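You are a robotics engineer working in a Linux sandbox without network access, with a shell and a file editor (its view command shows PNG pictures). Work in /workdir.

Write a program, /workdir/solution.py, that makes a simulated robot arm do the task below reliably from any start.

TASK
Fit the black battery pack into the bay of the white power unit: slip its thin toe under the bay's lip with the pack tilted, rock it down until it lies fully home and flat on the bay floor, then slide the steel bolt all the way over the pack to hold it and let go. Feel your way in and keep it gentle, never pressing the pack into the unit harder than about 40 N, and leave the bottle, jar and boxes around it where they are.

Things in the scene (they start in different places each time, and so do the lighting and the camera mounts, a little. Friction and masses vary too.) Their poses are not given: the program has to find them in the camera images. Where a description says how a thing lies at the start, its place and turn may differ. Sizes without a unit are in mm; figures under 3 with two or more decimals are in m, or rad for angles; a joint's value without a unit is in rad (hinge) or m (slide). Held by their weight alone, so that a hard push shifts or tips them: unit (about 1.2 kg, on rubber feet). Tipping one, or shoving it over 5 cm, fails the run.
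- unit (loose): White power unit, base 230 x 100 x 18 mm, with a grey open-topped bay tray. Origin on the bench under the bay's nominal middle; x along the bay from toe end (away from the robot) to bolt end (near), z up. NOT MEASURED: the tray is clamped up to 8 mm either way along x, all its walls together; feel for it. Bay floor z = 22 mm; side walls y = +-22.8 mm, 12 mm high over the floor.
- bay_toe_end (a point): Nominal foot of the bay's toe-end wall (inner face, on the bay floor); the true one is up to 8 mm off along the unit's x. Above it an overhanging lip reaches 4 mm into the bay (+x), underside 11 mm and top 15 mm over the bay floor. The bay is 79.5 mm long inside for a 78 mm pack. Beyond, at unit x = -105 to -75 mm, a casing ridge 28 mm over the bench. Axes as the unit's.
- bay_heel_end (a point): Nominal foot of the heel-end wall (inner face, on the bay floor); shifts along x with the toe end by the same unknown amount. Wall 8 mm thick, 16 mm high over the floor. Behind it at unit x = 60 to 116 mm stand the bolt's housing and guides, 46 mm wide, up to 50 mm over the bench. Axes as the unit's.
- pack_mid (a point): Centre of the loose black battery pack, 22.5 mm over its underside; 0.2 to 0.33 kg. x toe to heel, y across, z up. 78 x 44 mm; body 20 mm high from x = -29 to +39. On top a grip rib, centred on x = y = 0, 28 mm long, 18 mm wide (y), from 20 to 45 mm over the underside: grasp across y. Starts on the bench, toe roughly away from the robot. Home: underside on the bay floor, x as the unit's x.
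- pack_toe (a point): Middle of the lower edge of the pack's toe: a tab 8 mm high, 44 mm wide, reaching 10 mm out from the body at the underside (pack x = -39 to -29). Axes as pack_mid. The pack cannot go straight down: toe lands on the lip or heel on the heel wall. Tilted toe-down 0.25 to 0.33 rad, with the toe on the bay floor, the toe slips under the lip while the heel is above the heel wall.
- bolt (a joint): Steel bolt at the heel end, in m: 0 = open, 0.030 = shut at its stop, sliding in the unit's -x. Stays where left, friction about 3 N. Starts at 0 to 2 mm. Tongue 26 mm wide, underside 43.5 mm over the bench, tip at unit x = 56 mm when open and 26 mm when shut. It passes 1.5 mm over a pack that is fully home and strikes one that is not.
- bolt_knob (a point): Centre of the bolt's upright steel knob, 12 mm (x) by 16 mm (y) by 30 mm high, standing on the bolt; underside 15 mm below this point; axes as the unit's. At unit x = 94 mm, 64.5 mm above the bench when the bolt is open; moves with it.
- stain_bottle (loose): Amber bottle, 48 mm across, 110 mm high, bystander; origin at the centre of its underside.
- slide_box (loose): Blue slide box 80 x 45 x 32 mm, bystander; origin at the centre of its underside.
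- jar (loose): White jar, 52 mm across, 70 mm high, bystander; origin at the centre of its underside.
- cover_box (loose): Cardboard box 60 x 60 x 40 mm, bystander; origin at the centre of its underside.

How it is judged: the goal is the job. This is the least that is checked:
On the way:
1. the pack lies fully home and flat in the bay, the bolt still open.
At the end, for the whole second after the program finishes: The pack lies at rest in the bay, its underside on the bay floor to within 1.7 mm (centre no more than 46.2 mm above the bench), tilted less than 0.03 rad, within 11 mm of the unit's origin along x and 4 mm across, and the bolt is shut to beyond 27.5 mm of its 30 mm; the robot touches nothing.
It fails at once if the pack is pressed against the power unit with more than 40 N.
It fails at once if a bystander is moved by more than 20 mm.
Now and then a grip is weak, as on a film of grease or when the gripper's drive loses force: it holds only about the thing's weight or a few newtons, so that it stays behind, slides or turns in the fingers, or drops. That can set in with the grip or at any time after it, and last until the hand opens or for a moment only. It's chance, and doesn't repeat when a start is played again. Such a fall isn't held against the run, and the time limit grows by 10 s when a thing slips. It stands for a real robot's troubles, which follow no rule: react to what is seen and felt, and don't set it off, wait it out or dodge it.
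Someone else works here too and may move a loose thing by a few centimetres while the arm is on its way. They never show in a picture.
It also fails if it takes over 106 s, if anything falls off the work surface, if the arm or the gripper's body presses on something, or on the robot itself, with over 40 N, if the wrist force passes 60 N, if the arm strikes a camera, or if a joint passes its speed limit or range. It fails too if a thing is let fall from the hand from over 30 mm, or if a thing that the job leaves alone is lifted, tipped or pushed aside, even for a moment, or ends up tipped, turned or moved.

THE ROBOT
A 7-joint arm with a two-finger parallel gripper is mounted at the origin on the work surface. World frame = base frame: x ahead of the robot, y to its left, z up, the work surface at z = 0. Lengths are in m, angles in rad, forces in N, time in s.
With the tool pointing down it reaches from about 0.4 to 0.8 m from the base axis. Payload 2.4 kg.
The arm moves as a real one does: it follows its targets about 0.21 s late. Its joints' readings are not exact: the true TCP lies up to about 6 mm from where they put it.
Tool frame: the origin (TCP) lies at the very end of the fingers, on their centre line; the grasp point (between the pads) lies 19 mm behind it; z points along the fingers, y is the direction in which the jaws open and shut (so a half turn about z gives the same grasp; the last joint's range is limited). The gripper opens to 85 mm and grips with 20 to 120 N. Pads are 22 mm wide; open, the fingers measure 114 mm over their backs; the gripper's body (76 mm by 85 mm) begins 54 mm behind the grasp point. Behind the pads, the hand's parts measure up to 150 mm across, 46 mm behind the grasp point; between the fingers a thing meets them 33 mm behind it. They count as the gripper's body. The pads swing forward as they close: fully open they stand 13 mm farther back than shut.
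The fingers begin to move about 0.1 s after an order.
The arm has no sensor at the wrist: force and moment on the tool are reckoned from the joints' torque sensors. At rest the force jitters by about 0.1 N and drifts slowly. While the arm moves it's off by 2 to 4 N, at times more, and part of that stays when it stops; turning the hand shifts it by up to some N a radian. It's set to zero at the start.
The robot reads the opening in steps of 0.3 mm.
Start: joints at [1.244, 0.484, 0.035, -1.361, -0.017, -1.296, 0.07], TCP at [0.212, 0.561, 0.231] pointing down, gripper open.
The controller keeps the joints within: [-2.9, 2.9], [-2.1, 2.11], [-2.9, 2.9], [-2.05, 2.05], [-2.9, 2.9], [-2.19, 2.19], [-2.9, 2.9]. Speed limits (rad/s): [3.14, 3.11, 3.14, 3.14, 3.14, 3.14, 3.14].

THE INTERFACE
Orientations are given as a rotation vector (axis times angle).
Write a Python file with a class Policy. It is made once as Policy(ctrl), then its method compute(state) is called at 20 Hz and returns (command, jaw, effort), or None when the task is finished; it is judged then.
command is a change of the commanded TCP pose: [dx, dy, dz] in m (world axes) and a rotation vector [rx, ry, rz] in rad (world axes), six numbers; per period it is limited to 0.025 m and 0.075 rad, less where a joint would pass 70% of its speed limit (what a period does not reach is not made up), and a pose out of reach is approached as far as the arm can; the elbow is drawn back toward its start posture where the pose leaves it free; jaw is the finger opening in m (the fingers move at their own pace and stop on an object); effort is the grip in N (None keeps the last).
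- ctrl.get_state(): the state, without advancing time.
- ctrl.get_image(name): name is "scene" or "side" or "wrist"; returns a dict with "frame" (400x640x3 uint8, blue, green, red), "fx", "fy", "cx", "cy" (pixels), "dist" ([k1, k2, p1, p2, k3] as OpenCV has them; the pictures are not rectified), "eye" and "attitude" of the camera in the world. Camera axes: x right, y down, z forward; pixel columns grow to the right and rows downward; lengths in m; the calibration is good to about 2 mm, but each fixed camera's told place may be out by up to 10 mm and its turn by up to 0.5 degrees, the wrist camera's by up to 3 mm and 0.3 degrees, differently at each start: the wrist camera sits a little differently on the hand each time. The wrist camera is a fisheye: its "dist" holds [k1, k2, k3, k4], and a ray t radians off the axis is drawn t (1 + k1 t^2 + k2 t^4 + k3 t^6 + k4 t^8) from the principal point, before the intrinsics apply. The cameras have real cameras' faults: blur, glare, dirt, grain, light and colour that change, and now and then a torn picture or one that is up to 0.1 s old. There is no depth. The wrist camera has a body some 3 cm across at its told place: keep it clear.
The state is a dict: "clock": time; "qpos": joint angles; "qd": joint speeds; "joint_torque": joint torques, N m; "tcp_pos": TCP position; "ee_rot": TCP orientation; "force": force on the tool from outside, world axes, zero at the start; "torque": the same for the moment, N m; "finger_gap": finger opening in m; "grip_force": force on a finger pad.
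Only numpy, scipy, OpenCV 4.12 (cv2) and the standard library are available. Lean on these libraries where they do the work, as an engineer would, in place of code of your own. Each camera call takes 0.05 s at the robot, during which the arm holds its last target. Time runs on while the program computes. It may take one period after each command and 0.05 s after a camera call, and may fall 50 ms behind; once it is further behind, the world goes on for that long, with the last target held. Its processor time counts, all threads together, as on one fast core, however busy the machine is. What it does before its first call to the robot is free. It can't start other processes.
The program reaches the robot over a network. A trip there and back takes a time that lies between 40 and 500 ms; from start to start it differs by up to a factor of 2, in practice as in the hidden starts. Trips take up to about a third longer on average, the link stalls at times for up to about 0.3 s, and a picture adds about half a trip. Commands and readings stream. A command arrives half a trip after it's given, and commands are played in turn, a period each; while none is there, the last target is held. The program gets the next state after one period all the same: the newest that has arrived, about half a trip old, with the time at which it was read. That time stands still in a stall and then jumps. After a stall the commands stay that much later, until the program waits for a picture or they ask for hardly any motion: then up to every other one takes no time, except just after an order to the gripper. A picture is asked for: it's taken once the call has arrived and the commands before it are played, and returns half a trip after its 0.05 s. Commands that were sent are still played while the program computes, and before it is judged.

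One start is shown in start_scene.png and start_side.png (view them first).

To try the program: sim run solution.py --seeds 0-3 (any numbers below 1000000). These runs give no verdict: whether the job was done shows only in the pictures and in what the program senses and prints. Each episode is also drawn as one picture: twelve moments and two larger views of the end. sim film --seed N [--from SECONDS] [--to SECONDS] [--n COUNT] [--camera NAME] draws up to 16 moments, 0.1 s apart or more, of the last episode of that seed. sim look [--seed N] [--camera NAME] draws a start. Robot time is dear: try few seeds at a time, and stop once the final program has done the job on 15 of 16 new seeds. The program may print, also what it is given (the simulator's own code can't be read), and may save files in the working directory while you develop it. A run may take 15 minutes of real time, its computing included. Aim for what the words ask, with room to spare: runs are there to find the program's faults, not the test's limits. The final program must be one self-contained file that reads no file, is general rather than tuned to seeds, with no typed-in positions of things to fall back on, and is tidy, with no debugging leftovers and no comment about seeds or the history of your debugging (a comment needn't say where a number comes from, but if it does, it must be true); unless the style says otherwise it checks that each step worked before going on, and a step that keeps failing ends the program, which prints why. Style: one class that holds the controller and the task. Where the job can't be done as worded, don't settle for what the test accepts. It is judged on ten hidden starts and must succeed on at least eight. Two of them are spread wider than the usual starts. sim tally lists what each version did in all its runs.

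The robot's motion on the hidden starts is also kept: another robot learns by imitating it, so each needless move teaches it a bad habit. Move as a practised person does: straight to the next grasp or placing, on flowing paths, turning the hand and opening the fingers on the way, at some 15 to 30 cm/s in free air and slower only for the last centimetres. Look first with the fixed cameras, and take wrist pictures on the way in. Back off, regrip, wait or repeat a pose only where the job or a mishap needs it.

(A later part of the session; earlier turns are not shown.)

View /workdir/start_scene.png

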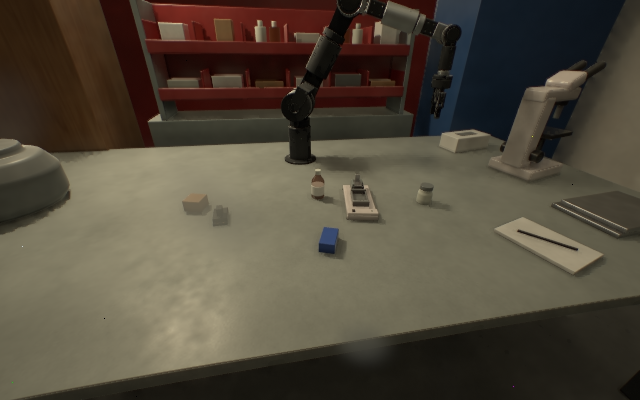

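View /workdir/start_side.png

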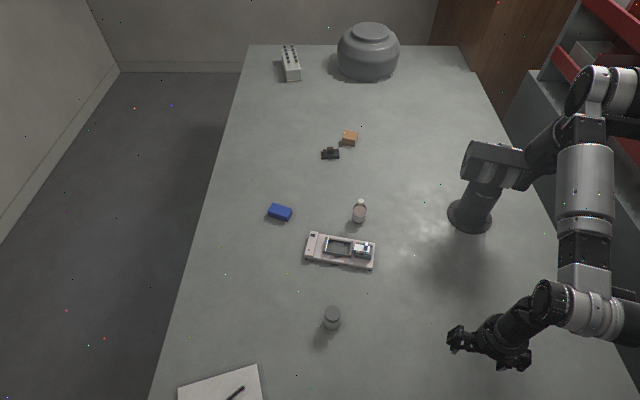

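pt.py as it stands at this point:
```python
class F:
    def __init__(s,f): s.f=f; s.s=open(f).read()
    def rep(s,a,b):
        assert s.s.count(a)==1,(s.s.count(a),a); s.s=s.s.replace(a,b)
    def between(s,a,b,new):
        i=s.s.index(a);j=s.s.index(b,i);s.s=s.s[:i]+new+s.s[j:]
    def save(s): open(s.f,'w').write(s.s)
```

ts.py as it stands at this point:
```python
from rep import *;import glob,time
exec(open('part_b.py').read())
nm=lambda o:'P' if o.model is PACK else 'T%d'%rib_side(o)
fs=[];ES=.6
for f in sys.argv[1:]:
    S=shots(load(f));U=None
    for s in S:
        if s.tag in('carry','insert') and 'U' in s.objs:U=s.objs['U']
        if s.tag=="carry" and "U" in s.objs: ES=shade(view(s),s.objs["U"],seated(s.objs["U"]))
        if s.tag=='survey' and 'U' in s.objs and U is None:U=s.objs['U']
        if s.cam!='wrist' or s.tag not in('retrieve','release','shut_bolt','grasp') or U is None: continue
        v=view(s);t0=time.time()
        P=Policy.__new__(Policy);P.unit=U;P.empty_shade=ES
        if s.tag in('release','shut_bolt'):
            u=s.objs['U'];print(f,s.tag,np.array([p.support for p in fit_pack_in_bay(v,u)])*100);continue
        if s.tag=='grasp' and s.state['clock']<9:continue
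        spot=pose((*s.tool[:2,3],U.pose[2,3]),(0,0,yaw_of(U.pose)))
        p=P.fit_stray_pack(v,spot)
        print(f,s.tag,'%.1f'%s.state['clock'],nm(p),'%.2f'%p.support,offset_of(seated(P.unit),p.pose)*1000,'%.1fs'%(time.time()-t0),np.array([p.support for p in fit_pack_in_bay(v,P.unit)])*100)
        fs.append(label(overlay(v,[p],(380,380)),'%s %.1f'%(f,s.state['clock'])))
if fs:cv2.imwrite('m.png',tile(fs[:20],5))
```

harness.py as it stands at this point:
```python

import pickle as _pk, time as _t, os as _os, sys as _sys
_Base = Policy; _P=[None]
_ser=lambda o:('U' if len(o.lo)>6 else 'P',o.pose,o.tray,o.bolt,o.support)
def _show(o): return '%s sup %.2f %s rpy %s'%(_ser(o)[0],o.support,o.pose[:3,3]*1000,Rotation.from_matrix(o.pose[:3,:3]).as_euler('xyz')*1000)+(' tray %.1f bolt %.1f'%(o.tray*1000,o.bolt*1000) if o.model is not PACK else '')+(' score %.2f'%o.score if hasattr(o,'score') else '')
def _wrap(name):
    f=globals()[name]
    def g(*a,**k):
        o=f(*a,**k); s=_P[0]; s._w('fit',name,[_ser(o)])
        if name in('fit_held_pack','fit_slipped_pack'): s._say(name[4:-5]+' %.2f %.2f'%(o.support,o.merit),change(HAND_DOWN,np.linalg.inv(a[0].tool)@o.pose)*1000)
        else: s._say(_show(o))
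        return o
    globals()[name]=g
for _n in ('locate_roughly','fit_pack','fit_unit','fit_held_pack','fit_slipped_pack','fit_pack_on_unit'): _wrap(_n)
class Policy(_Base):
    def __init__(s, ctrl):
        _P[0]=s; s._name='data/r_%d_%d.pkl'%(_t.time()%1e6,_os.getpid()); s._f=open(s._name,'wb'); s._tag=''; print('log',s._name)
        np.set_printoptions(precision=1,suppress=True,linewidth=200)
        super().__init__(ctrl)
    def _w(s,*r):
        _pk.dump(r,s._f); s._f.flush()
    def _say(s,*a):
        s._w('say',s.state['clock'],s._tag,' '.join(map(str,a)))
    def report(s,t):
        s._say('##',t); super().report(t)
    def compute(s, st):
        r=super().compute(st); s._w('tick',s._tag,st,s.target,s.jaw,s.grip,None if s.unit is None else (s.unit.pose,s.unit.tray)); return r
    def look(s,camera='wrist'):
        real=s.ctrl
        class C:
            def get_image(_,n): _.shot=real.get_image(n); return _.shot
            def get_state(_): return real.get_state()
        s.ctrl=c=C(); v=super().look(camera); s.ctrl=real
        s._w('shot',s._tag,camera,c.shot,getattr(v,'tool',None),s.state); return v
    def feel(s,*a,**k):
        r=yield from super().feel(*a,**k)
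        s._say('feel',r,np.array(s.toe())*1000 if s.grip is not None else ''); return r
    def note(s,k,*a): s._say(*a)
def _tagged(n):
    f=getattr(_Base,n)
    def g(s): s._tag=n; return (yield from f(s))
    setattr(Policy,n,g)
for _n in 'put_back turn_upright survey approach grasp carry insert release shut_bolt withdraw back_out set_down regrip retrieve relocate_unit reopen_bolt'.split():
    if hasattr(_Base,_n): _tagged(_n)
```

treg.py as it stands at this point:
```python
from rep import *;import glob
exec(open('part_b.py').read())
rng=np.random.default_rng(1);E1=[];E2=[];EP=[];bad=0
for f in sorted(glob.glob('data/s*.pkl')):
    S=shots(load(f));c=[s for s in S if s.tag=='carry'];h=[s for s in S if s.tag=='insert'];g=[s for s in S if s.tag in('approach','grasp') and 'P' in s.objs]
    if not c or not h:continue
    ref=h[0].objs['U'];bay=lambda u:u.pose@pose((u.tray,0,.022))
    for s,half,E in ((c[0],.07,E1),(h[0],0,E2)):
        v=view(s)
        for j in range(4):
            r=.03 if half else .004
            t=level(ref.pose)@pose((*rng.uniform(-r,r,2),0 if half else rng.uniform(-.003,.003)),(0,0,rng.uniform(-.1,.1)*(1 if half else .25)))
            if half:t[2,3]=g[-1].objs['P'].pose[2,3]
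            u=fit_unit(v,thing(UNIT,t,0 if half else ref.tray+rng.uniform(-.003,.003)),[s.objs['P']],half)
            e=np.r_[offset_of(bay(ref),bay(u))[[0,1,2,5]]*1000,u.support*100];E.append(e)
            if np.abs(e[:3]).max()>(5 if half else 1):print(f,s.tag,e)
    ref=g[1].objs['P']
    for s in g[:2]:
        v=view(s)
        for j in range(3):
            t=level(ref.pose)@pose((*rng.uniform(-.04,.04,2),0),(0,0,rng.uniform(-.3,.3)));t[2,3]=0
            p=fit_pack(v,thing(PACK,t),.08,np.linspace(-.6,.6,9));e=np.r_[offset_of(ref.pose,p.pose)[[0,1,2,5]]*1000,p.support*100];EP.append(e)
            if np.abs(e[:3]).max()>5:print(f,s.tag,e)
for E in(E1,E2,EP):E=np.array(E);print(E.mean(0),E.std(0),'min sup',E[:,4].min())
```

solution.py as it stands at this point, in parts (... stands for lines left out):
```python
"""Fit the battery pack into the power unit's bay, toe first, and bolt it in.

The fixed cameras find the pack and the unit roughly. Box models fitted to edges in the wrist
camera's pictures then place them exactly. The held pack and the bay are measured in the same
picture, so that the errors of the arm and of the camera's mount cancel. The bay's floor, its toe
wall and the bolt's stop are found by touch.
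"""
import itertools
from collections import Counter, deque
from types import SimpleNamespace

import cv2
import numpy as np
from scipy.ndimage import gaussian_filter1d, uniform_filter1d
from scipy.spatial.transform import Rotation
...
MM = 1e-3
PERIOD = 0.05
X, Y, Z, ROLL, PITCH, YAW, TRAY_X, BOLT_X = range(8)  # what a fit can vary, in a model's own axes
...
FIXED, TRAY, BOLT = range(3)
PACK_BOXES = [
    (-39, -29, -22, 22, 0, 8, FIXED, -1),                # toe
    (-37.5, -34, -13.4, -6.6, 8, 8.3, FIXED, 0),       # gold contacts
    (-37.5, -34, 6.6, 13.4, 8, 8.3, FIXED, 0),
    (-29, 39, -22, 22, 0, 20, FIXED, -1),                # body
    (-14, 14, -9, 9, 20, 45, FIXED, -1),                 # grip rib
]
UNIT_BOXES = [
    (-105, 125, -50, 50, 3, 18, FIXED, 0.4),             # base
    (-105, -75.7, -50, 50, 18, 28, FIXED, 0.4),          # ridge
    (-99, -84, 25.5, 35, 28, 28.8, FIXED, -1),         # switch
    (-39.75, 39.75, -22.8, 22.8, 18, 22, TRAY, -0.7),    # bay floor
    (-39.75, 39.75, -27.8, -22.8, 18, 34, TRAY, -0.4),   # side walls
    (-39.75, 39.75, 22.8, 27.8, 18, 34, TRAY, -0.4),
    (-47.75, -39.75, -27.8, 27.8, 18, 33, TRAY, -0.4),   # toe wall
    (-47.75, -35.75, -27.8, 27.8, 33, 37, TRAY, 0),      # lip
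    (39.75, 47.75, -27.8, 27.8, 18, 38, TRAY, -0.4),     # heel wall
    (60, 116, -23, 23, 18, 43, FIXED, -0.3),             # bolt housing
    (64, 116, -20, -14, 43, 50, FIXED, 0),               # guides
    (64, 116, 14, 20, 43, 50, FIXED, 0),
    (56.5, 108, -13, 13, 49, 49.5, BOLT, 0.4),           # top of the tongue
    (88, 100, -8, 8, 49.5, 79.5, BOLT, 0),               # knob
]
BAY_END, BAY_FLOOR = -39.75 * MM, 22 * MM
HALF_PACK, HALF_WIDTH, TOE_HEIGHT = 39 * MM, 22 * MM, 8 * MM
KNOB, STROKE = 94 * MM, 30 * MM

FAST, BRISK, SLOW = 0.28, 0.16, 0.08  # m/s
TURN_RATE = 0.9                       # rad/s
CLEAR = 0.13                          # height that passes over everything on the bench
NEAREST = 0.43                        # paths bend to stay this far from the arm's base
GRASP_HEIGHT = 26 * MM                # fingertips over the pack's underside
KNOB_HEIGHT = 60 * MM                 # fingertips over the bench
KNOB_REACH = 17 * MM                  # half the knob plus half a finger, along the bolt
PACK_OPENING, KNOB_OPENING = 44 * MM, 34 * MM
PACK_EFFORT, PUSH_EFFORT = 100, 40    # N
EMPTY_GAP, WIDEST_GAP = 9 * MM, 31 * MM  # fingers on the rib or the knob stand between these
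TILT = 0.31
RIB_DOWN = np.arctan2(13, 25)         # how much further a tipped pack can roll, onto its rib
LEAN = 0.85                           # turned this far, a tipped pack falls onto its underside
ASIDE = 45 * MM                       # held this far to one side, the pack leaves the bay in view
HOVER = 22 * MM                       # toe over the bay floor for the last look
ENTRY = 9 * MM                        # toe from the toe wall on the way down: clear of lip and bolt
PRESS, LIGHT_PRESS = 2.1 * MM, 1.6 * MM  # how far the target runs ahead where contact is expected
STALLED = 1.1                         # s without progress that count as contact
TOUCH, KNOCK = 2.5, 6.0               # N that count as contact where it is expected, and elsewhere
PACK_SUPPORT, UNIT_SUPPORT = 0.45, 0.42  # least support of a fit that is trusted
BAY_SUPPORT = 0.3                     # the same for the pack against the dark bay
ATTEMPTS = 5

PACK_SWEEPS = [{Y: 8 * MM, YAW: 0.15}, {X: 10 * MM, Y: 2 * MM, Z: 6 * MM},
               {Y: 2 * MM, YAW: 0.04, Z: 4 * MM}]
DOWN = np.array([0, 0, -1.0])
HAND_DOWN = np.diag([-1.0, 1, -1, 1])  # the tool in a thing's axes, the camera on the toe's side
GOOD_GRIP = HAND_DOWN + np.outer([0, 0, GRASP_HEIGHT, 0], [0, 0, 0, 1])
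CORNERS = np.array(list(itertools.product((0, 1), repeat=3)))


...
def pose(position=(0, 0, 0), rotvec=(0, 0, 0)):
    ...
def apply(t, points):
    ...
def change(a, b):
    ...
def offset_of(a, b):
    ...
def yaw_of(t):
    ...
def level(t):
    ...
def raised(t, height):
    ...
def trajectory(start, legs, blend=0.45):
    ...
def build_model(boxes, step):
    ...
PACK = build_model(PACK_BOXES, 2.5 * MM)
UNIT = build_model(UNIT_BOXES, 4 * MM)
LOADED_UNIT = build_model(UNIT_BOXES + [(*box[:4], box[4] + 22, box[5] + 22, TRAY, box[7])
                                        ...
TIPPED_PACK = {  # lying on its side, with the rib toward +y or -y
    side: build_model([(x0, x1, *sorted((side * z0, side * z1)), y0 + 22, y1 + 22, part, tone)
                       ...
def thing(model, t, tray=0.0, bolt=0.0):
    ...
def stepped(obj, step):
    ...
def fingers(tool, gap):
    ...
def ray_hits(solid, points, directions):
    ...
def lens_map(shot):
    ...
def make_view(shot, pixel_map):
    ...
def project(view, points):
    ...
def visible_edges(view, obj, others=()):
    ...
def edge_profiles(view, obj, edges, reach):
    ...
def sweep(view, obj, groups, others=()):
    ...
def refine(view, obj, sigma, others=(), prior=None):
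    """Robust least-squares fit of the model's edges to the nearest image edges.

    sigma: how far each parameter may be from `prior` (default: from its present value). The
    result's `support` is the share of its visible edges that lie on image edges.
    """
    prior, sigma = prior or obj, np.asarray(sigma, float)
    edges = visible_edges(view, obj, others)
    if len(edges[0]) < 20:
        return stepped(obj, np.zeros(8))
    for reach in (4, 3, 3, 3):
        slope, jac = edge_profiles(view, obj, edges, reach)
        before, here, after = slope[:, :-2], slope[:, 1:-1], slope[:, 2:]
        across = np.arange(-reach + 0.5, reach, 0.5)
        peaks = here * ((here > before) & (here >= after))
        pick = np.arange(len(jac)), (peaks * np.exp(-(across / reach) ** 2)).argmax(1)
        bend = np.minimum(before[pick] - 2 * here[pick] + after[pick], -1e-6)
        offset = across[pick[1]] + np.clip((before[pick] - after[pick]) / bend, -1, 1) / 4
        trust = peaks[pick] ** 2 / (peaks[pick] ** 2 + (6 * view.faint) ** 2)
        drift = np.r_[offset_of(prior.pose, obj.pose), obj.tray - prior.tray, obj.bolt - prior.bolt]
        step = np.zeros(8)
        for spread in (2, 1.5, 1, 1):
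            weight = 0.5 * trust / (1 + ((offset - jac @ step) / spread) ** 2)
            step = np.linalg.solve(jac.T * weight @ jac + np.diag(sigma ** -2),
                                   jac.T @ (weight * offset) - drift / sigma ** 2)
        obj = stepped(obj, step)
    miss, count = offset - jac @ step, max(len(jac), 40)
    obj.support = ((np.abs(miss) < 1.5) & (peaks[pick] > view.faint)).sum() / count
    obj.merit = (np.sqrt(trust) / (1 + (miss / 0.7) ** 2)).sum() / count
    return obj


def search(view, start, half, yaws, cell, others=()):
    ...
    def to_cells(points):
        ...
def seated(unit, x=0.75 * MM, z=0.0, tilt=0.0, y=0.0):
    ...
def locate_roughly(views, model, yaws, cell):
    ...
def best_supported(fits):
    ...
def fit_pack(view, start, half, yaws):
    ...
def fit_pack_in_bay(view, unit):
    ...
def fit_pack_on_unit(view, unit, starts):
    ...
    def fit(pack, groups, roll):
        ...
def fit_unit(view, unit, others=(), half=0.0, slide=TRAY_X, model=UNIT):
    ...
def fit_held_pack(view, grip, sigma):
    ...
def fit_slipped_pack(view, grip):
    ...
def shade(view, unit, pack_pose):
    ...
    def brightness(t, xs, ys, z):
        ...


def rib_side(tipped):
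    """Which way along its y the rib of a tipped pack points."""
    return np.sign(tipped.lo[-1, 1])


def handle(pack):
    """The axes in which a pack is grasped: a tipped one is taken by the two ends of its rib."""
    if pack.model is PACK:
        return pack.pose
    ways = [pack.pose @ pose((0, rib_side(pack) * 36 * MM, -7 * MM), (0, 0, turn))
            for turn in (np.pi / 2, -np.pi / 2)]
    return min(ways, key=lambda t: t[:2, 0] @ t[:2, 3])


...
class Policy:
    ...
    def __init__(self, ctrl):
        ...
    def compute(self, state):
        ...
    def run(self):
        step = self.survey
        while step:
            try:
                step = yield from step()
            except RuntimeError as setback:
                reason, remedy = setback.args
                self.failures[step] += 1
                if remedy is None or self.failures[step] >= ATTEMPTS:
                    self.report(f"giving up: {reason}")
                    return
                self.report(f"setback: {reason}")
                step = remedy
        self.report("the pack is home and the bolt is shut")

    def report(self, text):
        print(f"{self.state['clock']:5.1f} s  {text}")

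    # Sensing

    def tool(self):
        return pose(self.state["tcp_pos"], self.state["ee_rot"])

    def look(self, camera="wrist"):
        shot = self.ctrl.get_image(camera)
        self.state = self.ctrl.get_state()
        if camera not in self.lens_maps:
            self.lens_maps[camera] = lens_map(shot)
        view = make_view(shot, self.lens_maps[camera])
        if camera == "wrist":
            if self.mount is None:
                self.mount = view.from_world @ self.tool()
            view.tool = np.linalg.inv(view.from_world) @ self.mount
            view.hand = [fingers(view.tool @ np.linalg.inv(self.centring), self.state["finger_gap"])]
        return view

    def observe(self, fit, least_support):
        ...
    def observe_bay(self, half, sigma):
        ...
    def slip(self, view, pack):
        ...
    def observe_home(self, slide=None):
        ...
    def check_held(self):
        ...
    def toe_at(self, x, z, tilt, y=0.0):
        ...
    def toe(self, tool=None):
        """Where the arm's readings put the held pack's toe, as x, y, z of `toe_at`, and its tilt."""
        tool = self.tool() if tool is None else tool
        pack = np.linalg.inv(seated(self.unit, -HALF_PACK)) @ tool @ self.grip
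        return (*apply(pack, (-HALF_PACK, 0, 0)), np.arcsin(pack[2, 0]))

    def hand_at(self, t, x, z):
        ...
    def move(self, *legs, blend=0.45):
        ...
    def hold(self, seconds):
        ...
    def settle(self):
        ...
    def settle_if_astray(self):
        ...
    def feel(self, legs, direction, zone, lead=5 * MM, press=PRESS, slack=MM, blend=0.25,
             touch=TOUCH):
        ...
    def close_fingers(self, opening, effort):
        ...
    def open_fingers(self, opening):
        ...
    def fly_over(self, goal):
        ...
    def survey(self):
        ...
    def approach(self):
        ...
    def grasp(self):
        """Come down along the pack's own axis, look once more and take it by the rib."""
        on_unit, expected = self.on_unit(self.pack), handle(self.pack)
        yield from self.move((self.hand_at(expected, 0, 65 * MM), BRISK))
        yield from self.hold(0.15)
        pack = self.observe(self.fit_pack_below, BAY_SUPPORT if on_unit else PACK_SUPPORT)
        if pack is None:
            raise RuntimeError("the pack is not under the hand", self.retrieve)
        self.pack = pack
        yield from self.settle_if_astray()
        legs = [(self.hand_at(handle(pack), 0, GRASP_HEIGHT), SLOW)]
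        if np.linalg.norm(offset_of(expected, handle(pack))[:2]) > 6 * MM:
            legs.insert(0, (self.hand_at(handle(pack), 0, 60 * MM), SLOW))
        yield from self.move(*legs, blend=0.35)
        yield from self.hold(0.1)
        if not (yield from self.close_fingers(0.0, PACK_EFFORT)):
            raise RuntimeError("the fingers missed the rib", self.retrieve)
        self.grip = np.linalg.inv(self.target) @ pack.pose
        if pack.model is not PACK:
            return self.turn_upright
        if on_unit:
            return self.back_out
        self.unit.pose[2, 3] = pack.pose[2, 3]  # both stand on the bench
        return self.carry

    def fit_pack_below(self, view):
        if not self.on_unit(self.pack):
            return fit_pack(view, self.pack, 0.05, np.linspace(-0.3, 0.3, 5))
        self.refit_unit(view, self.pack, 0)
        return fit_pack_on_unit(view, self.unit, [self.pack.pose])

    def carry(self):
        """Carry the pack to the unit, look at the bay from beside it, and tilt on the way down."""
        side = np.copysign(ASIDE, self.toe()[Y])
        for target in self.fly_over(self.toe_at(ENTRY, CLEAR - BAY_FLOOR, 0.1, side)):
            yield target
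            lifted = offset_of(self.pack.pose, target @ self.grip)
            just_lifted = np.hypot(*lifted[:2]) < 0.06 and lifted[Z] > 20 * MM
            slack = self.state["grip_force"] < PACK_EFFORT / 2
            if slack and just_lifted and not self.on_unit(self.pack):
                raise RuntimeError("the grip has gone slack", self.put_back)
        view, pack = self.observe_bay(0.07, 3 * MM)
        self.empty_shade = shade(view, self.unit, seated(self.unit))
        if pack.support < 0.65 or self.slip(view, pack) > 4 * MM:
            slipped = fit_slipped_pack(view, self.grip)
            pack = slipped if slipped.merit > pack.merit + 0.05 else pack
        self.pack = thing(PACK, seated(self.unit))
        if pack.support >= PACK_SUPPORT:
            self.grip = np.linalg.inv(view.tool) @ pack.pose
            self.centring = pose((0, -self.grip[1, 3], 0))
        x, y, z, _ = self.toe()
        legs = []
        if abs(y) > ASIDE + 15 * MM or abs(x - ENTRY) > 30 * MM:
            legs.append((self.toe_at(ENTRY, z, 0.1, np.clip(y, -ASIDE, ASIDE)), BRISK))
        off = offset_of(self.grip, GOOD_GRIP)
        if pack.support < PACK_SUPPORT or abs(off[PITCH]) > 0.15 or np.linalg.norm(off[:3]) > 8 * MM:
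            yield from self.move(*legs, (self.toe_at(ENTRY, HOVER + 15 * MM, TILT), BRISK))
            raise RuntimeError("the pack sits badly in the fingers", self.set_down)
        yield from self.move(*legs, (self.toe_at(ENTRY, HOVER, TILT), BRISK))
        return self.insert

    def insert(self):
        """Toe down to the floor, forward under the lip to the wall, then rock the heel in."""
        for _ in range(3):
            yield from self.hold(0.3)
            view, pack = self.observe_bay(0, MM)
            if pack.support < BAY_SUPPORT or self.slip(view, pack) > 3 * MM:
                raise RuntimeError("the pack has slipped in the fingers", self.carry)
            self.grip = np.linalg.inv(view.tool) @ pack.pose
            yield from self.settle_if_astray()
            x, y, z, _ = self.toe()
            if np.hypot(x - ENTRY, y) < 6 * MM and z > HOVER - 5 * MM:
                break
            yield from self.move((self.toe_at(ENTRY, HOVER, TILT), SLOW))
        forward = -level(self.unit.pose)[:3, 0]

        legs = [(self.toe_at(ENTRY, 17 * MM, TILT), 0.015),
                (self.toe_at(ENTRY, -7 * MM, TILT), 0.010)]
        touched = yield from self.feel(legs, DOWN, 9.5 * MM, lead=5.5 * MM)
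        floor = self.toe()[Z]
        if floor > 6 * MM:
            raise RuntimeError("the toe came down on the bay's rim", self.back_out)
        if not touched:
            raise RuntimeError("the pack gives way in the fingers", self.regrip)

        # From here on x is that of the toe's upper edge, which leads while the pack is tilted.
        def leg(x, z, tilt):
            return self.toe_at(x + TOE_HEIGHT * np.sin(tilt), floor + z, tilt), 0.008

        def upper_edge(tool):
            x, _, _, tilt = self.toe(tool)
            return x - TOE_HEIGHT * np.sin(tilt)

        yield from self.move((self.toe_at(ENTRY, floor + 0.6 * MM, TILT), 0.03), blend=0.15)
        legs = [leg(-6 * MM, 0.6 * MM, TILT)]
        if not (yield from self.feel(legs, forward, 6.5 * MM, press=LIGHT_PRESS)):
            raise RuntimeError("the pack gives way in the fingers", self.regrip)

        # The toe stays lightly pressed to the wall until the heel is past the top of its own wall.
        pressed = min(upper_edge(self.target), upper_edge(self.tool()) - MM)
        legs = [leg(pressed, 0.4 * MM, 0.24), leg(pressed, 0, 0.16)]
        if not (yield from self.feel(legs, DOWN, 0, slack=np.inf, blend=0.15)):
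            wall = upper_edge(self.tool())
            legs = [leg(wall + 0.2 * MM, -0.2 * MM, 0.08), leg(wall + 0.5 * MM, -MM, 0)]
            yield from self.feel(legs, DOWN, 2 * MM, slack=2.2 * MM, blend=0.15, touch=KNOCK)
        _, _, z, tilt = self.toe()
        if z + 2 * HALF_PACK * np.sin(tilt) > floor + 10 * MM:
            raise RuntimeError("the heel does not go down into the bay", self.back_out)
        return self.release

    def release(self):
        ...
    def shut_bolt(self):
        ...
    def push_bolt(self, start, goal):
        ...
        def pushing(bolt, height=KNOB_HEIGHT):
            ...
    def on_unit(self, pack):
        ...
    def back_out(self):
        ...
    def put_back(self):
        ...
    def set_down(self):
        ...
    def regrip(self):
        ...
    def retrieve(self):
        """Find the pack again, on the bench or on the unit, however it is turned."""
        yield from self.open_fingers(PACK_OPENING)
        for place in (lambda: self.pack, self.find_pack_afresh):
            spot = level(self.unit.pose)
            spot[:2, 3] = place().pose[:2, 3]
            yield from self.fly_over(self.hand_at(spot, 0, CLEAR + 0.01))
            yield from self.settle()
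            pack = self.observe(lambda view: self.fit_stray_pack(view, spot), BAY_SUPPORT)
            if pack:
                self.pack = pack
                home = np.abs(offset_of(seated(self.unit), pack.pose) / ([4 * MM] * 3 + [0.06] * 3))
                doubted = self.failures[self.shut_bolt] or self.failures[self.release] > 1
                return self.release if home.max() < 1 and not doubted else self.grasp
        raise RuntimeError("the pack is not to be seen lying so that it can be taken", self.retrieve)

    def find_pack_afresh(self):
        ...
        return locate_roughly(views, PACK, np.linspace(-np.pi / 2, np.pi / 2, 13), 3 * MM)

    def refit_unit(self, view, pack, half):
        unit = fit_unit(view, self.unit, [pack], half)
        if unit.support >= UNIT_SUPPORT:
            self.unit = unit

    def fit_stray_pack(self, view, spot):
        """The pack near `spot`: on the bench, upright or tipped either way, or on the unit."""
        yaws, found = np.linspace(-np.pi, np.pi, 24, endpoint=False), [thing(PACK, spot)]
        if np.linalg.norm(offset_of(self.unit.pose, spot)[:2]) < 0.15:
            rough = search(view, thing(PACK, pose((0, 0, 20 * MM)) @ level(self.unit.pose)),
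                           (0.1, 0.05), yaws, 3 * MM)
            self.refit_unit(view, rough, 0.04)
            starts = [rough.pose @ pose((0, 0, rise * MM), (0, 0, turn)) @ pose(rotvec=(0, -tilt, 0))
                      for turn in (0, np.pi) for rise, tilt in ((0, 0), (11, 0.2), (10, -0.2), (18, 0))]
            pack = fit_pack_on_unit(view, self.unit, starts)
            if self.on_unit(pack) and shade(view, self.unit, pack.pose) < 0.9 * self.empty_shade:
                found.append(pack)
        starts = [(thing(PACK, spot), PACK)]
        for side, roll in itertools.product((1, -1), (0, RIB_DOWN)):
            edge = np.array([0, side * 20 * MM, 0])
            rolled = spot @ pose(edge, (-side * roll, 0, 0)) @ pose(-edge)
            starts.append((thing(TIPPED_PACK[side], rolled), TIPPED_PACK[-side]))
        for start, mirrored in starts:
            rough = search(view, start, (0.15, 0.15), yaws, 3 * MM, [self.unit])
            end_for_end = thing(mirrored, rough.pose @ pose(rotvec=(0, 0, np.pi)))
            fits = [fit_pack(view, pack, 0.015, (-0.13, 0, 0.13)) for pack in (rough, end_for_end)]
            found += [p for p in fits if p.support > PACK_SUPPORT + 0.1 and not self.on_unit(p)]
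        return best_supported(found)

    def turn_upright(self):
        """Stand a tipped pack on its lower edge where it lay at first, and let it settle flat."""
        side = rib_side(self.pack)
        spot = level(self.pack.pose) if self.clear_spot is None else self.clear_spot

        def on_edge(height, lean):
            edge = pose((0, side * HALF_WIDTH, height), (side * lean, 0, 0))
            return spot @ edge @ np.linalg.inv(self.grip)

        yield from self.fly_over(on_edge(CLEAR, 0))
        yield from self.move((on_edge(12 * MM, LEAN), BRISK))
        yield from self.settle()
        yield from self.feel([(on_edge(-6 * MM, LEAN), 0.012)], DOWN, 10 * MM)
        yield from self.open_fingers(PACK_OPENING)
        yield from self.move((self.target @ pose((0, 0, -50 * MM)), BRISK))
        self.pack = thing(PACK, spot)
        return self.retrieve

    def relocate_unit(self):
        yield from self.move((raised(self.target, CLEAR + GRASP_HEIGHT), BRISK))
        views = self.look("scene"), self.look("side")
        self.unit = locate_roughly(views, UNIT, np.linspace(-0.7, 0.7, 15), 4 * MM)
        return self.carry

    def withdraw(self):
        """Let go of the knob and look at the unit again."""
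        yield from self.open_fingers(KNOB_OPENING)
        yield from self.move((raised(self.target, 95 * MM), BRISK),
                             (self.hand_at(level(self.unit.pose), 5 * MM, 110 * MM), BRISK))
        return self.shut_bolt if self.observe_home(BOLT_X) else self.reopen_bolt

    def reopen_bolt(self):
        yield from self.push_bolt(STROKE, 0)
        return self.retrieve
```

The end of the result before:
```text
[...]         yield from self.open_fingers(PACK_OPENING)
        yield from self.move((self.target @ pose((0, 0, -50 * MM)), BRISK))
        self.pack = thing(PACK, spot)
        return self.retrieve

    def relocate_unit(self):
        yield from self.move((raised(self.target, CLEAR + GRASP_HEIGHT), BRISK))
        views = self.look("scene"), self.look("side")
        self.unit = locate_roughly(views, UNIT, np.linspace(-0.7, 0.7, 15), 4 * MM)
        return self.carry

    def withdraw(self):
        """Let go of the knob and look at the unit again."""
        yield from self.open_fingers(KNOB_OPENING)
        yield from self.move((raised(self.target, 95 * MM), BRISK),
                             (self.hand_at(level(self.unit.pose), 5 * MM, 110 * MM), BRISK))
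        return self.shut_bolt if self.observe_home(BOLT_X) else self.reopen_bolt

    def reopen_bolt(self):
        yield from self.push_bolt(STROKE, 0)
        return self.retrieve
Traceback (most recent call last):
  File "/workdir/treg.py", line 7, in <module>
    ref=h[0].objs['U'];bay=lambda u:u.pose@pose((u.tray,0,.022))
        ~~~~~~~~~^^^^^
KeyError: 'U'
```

```bash
cd /workdir && cat > p17.py <<'E'
from pt import F
b=F('part_b.py')
b.between("def handle(pack):","# ------",'''def handle(pack, tool):
    """The axes in which a pack is grasped: a tipped one is taken by the two ends of its rib."""
    if pack.model is PACK:
        return pack.pose
    ways = [pack.pose @ pose((0, rib_side(pack) * 36 * MM, -7 * MM), (0, 0, turn))
            for turn in (np.pi / 2, -np.pi / 2)]
    return min(ways, key=lambda t: np.linalg.norm(change(tool, t @ HAND_DOWN)[3:]))


''')
b.between("        on_unit, expected =","        yield from self.move(*legs, blend=0.35)",'''        on_unit, expected = self.on_unit(self.pack), handle(self.pack, self.target)
        legs = [(self.hand_at(expected, 0, 65 * MM), BRISK)]
        if np.linalg.norm(change(self.target, expected)[:2]) > 0.07:
            legs.insert(0, (raised(legs[0][0], CLEAR), BRISK))
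        yield from self.move(*legs)
        yield from self.hold(0.15)
        pack = self.observe(self.fit_pack_below, BAY_SUPPORT if on_unit else PACK_SUPPORT)
        if pack is None:
            raise RuntimeError("the pack is not under the hand", self.retrieve)
        yield from self.settle_if_astray()
        self.pack, seen = pack, handle(pack, self.target)
        legs = [(self.hand_at(seen, 0, GRASP_HEIGHT), SLOW)]
        if np.linalg.norm(offset_of(expected, seen)[:2]) > 6 * MM:
            legs.insert(0, (self.hand_at(seen, 0, 60 * MM), SLOW))
''')
b.rep("if remedy is None or self.failures","if self.failures")
b.rep('''            view.hand = [fingers(view.tool @ np.linalg.inv(self.centring), self.state["finger_gap"])]
''','''            hand = view.tool @ np.linalg.inv(self.centring)
            view.hand = [fingers(hand, self.state["finger_gap"])]
''')
b.rep('''"""Where the arm's readings put the held pack's toe, as x, y, z of `toe_at`, and its tilt."""''','''"""The held pack's toe by the arm's readings: x, y, z as in `toe_at`, and its tilt."""''')
b.rep('''        if pack.support < PACK_SUPPORT or abs(off[PITCH]) > 0.15 or np.linalg.norm(off[:3]) > 8 * MM:
''','''        askew = abs(off[PITCH]) > 0.15 or np.linalg.norm(off[:3]) > 8 * MM
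        if askew or pack.support < PACK_SUPPORT:
''')
b.rep('''        return self.insert

    def insert(self):
        """Toe down to the floor, forward under the lip to the wall, then rock the heel in."""
''','''        return self.line_up

    def line_up(self):
        """Take a last look from close by, and correct the aim if it is far out."""
''')
b.rep('''                break
            yield from self.move((self.toe_at(ENTRY, HOVER, TILT), SLOW))
        forward = -level(self.unit.pose)[:3, 0]

''','''                return self.insert
            yield from self.move((self.toe_at(ENTRY, HOVER, TILT), SLOW))
        raise RuntimeError("the pack does not line up with the bay", self.carry)

    def insert(self):
        """Toe down to the floor, forward under the lip to the wall, then rock the heel in."""
        forward = -level(self.unit.pose)[:3, 0]
''')
b.rep('''"the pack is not to be seen lying so that it can be taken"''','''"the pack is not seen lying so that it can be taken"''')
b.rep('''                home = np.abs(offset_of(seated(self.unit), pack.pose) / ([4 * MM] * 3 + [0.06] * 3))
                doubted = self.failures[self.shut_bolt] or self.failures[self.release] > 1
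                return self.release if home.max() < 1 and not doubted else self.grasp
''','''                off = np.abs(offset_of(seated(self.unit), pack.pose))
                fell_home = off[:3].max() < 4 * MM and off[3:].max() < 0.06
                doubted = self.failures[self.shut_bolt] or self.failures[self.release] > 1
                return self.release if fell_home and not doubted else self.grasp
''')
b.between("    def fit_stray_pack(","    def turn_upright",'''    def fit_stray_pack(self, view, spot):
        """The best fit of a pack near `spot`, on the unit or on the bench."""
        near_unit = np.linalg.norm(offset_of(self.unit.pose, spot)[:2]) < 0.15
        found = self.packs_on_unit(view) if near_unit else []
        return best_supported([thing(PACK, spot), *found, *self.packs_on_bench(view, spot)])

    def packs_on_unit(self, view):
        on_floor = thing(PACK, pose((0, 0, BAY_FLOOR)) @ level(self.unit.pose))
        rough = search(view, on_floor, (0.1, 0.05), ALL_YAWS, 3 * MM)
        self.refit_unit(view, rough, 0.04)
        starts = [rough.pose @ pose((0, 0, rise * MM), (0, 0, turn)) @ pose(rotvec=(0, -tilt, 0))
                  for rise, tilt in ((0, 0), (9, 0.2), (8, -0.2), (16, 0)) for turn in (0, np.pi)]
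        pack = fit_pack_on_unit(view, self.unit, starts)
        dark = shade(view, self.unit, pack.pose) < 0.9 * self.empty_shade
        return [pack] if dark and self.on_unit(pack) else []

    def packs_on_bench(self, view, spot):
        """Good fits of a pack that lies upright, on either side, or rolled on onto its rib."""
        starts, fits = [(thing(PACK, spot), PACK)], []
        for side, roll in itertools.product((1, -1), (0, RIB_DOWN)):
            edge = np.array([0, side * 20 * MM, 0])
            rolled = spot @ pose(edge, (-side * roll, 0, 0)) @ pose(-edge)
            starts.append((thing(TIPPED_PACK[side], rolled), TIPPED_PACK[-side]))
        for start, mirrored in starts:
            rough = search(view, start, (0.15, 0.15), ALL_YAWS, 3 * MM, [self.unit])
            end_for_end = thing(mirrored, rough.pose @ pose(rotvec=(0, 0, np.pi)))
            fits += [fit_pack(view, pack, 0.015, (-0.13, 0, 0.13)) for pack in (rough, end_for_end)]
        return [fit for fit in fits if fit.support > PACK_SUPPORT + 0.1 and not self.on_unit(fit)]

''')
b.rep('''    def relocate_unit(self):
''','''    def relocate_unit(self):
        """Rise clear and find the unit with the fixed cameras again."""
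''')
b.rep('''    def reopen_bolt(self):
''','''    def reopen_bolt(self):
        """Push the bolt back, so that the pack can be fitted anew."""
''')
b.rep('''    def fit_pack_below(self, view):
''','''    def fit_pack_below(self, view):
        """The pack that the hand has come down over."""
''')
b.rep('''    def look(self, camera="wrist"):
''','''    def look(self, camera="wrist"):
        """Take a picture. A wrist view also tells where the tool and fingers were at the time."""
''')
b.save()
a=F('part_a.py')
a.between("FAST, BRISK, SLOW","PACK_SWEEPS =",'''FAST, BRISK, SLOW = 0.28, 0.16, 0.08      # m/s
TURN_RATE = 0.9                           # rad/s
CLEAR = 0.13                              # height that passes over everything on the bench
NEAREST = 0.43                            # paths bend to stay this far from the arm's base
GRASP_HEIGHT = 26 * MM                    # fingertips over the pack's underside
KNOB_HEIGHT = 60 * MM                     # fingertips over the bench
KNOB_REACH = 17 * MM                      # half the knob plus half a finger, along the bolt
PACK_OPENING, KNOB_OPENING = 44 * MM, 34 * MM
PACK_EFFORT, PUSH_EFFORT = 100, 40        # N
EMPTY_GAP, WIDEST_GAP = 9 * MM, 31 * MM   # fingers on the rib or the knob stand between these
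TILT = 0.31                               # toe down, to go in
RIB_DOWN = np.arctan2(13, 25)             # how much further a tipped pack can roll, onto its rib
LEAN = 0.85                               # turned this far, a tipped pack settles on its underside
ASIDE = 45 * MM                           # held this far aside, the pack leaves the bay in view
HOVER = 22 * MM                           # toe over the bay floor for the last look
ENTRY = 9 * MM                            # toe from the toe wall on the way down, clear of the lip
PRESS, LIGHT_PRESS = 2.1 * MM, 1.6 * MM   # how far the target runs ahead where contact is expected
STALLED = 1.1                             # s without progress that count as contact
TOUCH, KNOCK = 2.5, 6.0                   # N that count as contact where expected, and elsewhere
PACK_SUPPORT, UNIT_SUPPORT = 0.45, 0.42   # least support of a fit that is trusted
BAY_SUPPORT = 0.3                         # the same for the pack against the dark bay
ATTEMPTS = 5                              # failures of one step that end the program

ALL_YAWS = np.linspace(-np.pi, np.pi, 24, endpoint=False)
''')
a.rep('''    result's `support` is the share of its visible edges that lie on image edges.
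''','''    result's `support` is the share of its visible edges that lie on image edges; its `merit` also
    weighs how strong those are and how closely they are met.
''')
a.rep("wall and the bolt's stop are found by touch.\n","wall and the bolt's stop are found by touch. A pack that slips or drops is found and taken again.\n")
a.save()
E
python3 p17.py; cat part_a.py part_b.py > solution.py; awk 'length>100{print FNR": "length}' solution.py; wc solution.py; sed -i "s/^for _n in 'put_back/for _n in 'line_up put_back/" harness.py
sed -i "s/g\[-1\].objs/g[1].objs/; s/if not c or not h:continue/if not c or not h or 'U' not in h[0].objs or 'U' not in c[0].objs or f[6:-4] in ('23','28','27','31'):continue/" treg.py; python3 treg.py | tail; python3 ts.py data/f20.pkl data/f22.pkl data/f27.pkl | cut -c1-100; sed -n '/def feel/,/def grasp/p' solution.py
```

```text
749: 101
 1071  6856 53293 solution.py
data/s5.pkl insert [ 2.5  0.   0.1 -0.1 87.2]
data/s5.pkl insert [ 2.5  0.   0.1 -0.1 86.8]
data/s5.pkl insert [ 2.3  0.   0.1 -0.2 88.3]
data/s5.pkl insert [ 2.5  0.   0.1 -0.1 86.8]
data/s6.pkl grasp [-7.6  0.2  0.8 -0.8 44.7]
data/s8.pkl approach [ -1.9   2.1   5.  -11.6  56.9]
[-0.4 -0.4 -0.6  0.3 78.6] [ 0.8  1.4  1.4 18.7  5.5] min sup 66.2379421221865
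[ 0.1  0.   0.  -0.  88.5] [0.5 0.  0.  0.3 3.3] min sup 82.01058201058201
[-0.5  0.3  0.9 -5.7 83.3] [0.9 0.4 1.4 7.6 8.7] min sup 44.73684210526316
data/f20.pkl retrieve 23.9 P 0.63 [   4.8    0.5   10.2   -0.2 -213.1    3.1] 1.7s [28.9 63.  61.9 2
data/f20.pkl grasp 25.8 P 0.66 [   3.9    0.3   10.6    8.6 -214.2   -0.7] 1.7s [16.5 66.5 60.7 31.6
data/f22.pkl retrieve 19.2 P 0.88 [-0.7  0.2  2.3 -2.7  0.2 -4.1] 1.5s [87.6 59.  58.5 52.4 42.4 47.
data/f22.pkl grasp 21.1 P 0.51 [   1.4    1.2    9.    -1.8 -215.6    6.3] 1.7s [38.2 51.1 44.2 36.8
data/f27.pkl retrieve 12.2 T-1 0.74 [   20.2  -147.3   -12.9   407.5  -316.5 -1309.2] 1.8s [67.1 56.
data/f27.pkl grasp 15.0 P 0.00 [ -31.5 -163.4  -22.     0.     0.    -0. ] 1.1s [21.  11.8 11.9 11.3
data/f27.pkl retrieve 25.4 P 0.94 [ 136.5 -472.3  -22.8    1.4   -1.1 -294.6] 1.1s [0. 0. 0. 0. 0. 0
data/f27.pkl grasp 27.2 P 0.87 [ 137.5 -473.   -22.5   -0.9   -2.9 -291.3] 0.8s [0. 0. 0. 0. 0. 0.]
data/f27.pkl retrieve 35.7 P 0.68 [   9.6    0.1   11.7   -6.1 -228.     3.7] 1.5s [43.7 63.2 68.1 5
data/f27.pkl grasp 38.0 P 0.79 [   9.1    0.1   11.5   -5.1 -221.7    1.8] 1.5s [35.  47.  78.7 71.6
data/f27.pkl retrieve 45.6 P 0.68 [   6.    -0.1    9.1   -6.6 -208.5   12. ] 1.4s [44.2 67.6 62.6 4
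data/f27.pkl grasp 47.7 P 0.71 [   6.6   -0.2   10.    -7.5 -223.5    9.6] 1.4s [37.2 67.6 70.8 31.7
data/f27.pkl retrieve 55.2 P 0.62 [   6.4    0.2   10.6   -5.3 -209.6   10.7] 1.5s [44.2 61.5 58.8 4
data/f27.pkl grasp 57.1 P 0.77 [   7.6    0.1   10.5   -6.1 -225.1   10.5] 1.4s [40.1 75.7 77.  52. 
    def feel(self, legs, direction, zone, lead=5 * MM, press=PRESS, slack=MM, blend=0.25,
             touch=TOUCH):
        """Follow the legs until something resists along `direction`; says whether it did.

        Contact is expected in the last `zone` of the path, which is done when the tool is within
        `slack` of its end. The readings come late, so the force is bounded by how far the target
        may run ahead of the measured position: by `lead` before the zone, and by `press` in it.
        """
        path = deque(trajectory(self.target, legs, blend))
        end = path[-1][:3, 3] @ direction
        trail, advanced = [], self.state["clock"]
        while self.state["clock"] - advanced < STALLED:
            self.check_held()
            travel = self.state["tcp_pos"] @ direction
            push = -np.mean(self.forces, axis=0) @ direction
            trail.append((travel, push))
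            earlier = [f for s, f in trail if s < travel - 4 * MM] or [trail[0][1]]
            near = max(travel, end - zone)
            if push - np.mean(earlier[-4:]) > (touch if near == travel else KNOCK):
                return True
            if not path and end - travel < slack:
                return False
            if path and path[0][:3, 3] @ direction < min(travel + lead, near + press):
                advanced = self.state["clock"]
                yield path.popleft()
            else:
                yield self.target
        return True

    def close_fingers(self, opening, effort):
        """Says whether the fingers closed on something."""
        self.jaw, self.effort = opening, effort
        for _ in range(round(2.5 / PERIOD)):
            yield self.target
            gap = self.state["finger_gap"]
            if gap < EMPTY_GAP or (gap < WIDEST_GAP and self.state["grip_force"] > effort / 3):
                break
        return EMPTY_GAP < gap < WIDEST_GAP

    def open_fingers(self, opening):
        free = min(self.state["finger_gap"] + 6 * MM, WIDEST_GAP)
        self.jaw, self.grip = opening, None
        for _ in range(round(2 / PERIOD)):
            if self.state["finger_gap"] > free:
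                break
            yield self.target

    def fly_over(self, goal):
        """To a pose above everything on the bench, not cutting in too close to the arm's base."""
        legs = []
        if self.target[2, 3] < goal[2, 3]:
            legs.append((raised(self.target, goal[2, 3]), FAST))
        half_way = change(self.target, goal) / 2
        middle = raised(self.target, goal[2, 3])[:3, 3] / 2 + goal[:3, 3] / 2
        radius = np.hypot(*middle[:2])
        if radius < NEAREST < min(np.hypot(*self.target[:2, 3]), np.hypot(*goal[:2, 3])) + 0.03:
            middle[:2] *= NEAREST / radius
            legs.append((pose(middle, half_way[3:]) @ pose(-self.target[:3, 3]) @ self.target, FAST))
        yield from self.move(*legs, (goal, FAST))

    # The steps of the job

    def survey(self):
        """Find the unit and the pack with the fixed cameras."""
        views = self.look("side"), self.look("scene")
        self.look()
        self.unit = locate_roughly(views, UNIT, np.linspace(-0.7, 0.7, 15), 4 * MM)
        self.pack = locate_roughly(views, PACK, np.linspace(-1.0, 1.0, 9), 3 * MM)
        yield self.target
        if self.unit.score < 0.6 or self.pack.score < 0.9:
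            raise RuntimeError("the fixed cameras do not show both pack and unit", self.survey)
        return self.approach

    def approach(self):
        """Bring the open hand over the pack, and see where it really is."""
        self.jaw = PACK_OPENING
        yield from self.fly_over(self.hand_at(self.pack.pose, 0, CLEAR))
        yaws = np.linspace(-0.6, 0.6, 9)
        pack = self.observe(lambda view: fit_pack(view, self.pack, 0.08, yaws), PACK_SUPPORT)
        if pack is None:
            raise RuntimeError("the pack is not where it was seen", self.retrieve)
        self.pack, self.clear_spot = pack, level(pack.pose)
        return self.grasp

    def grasp(self):
```

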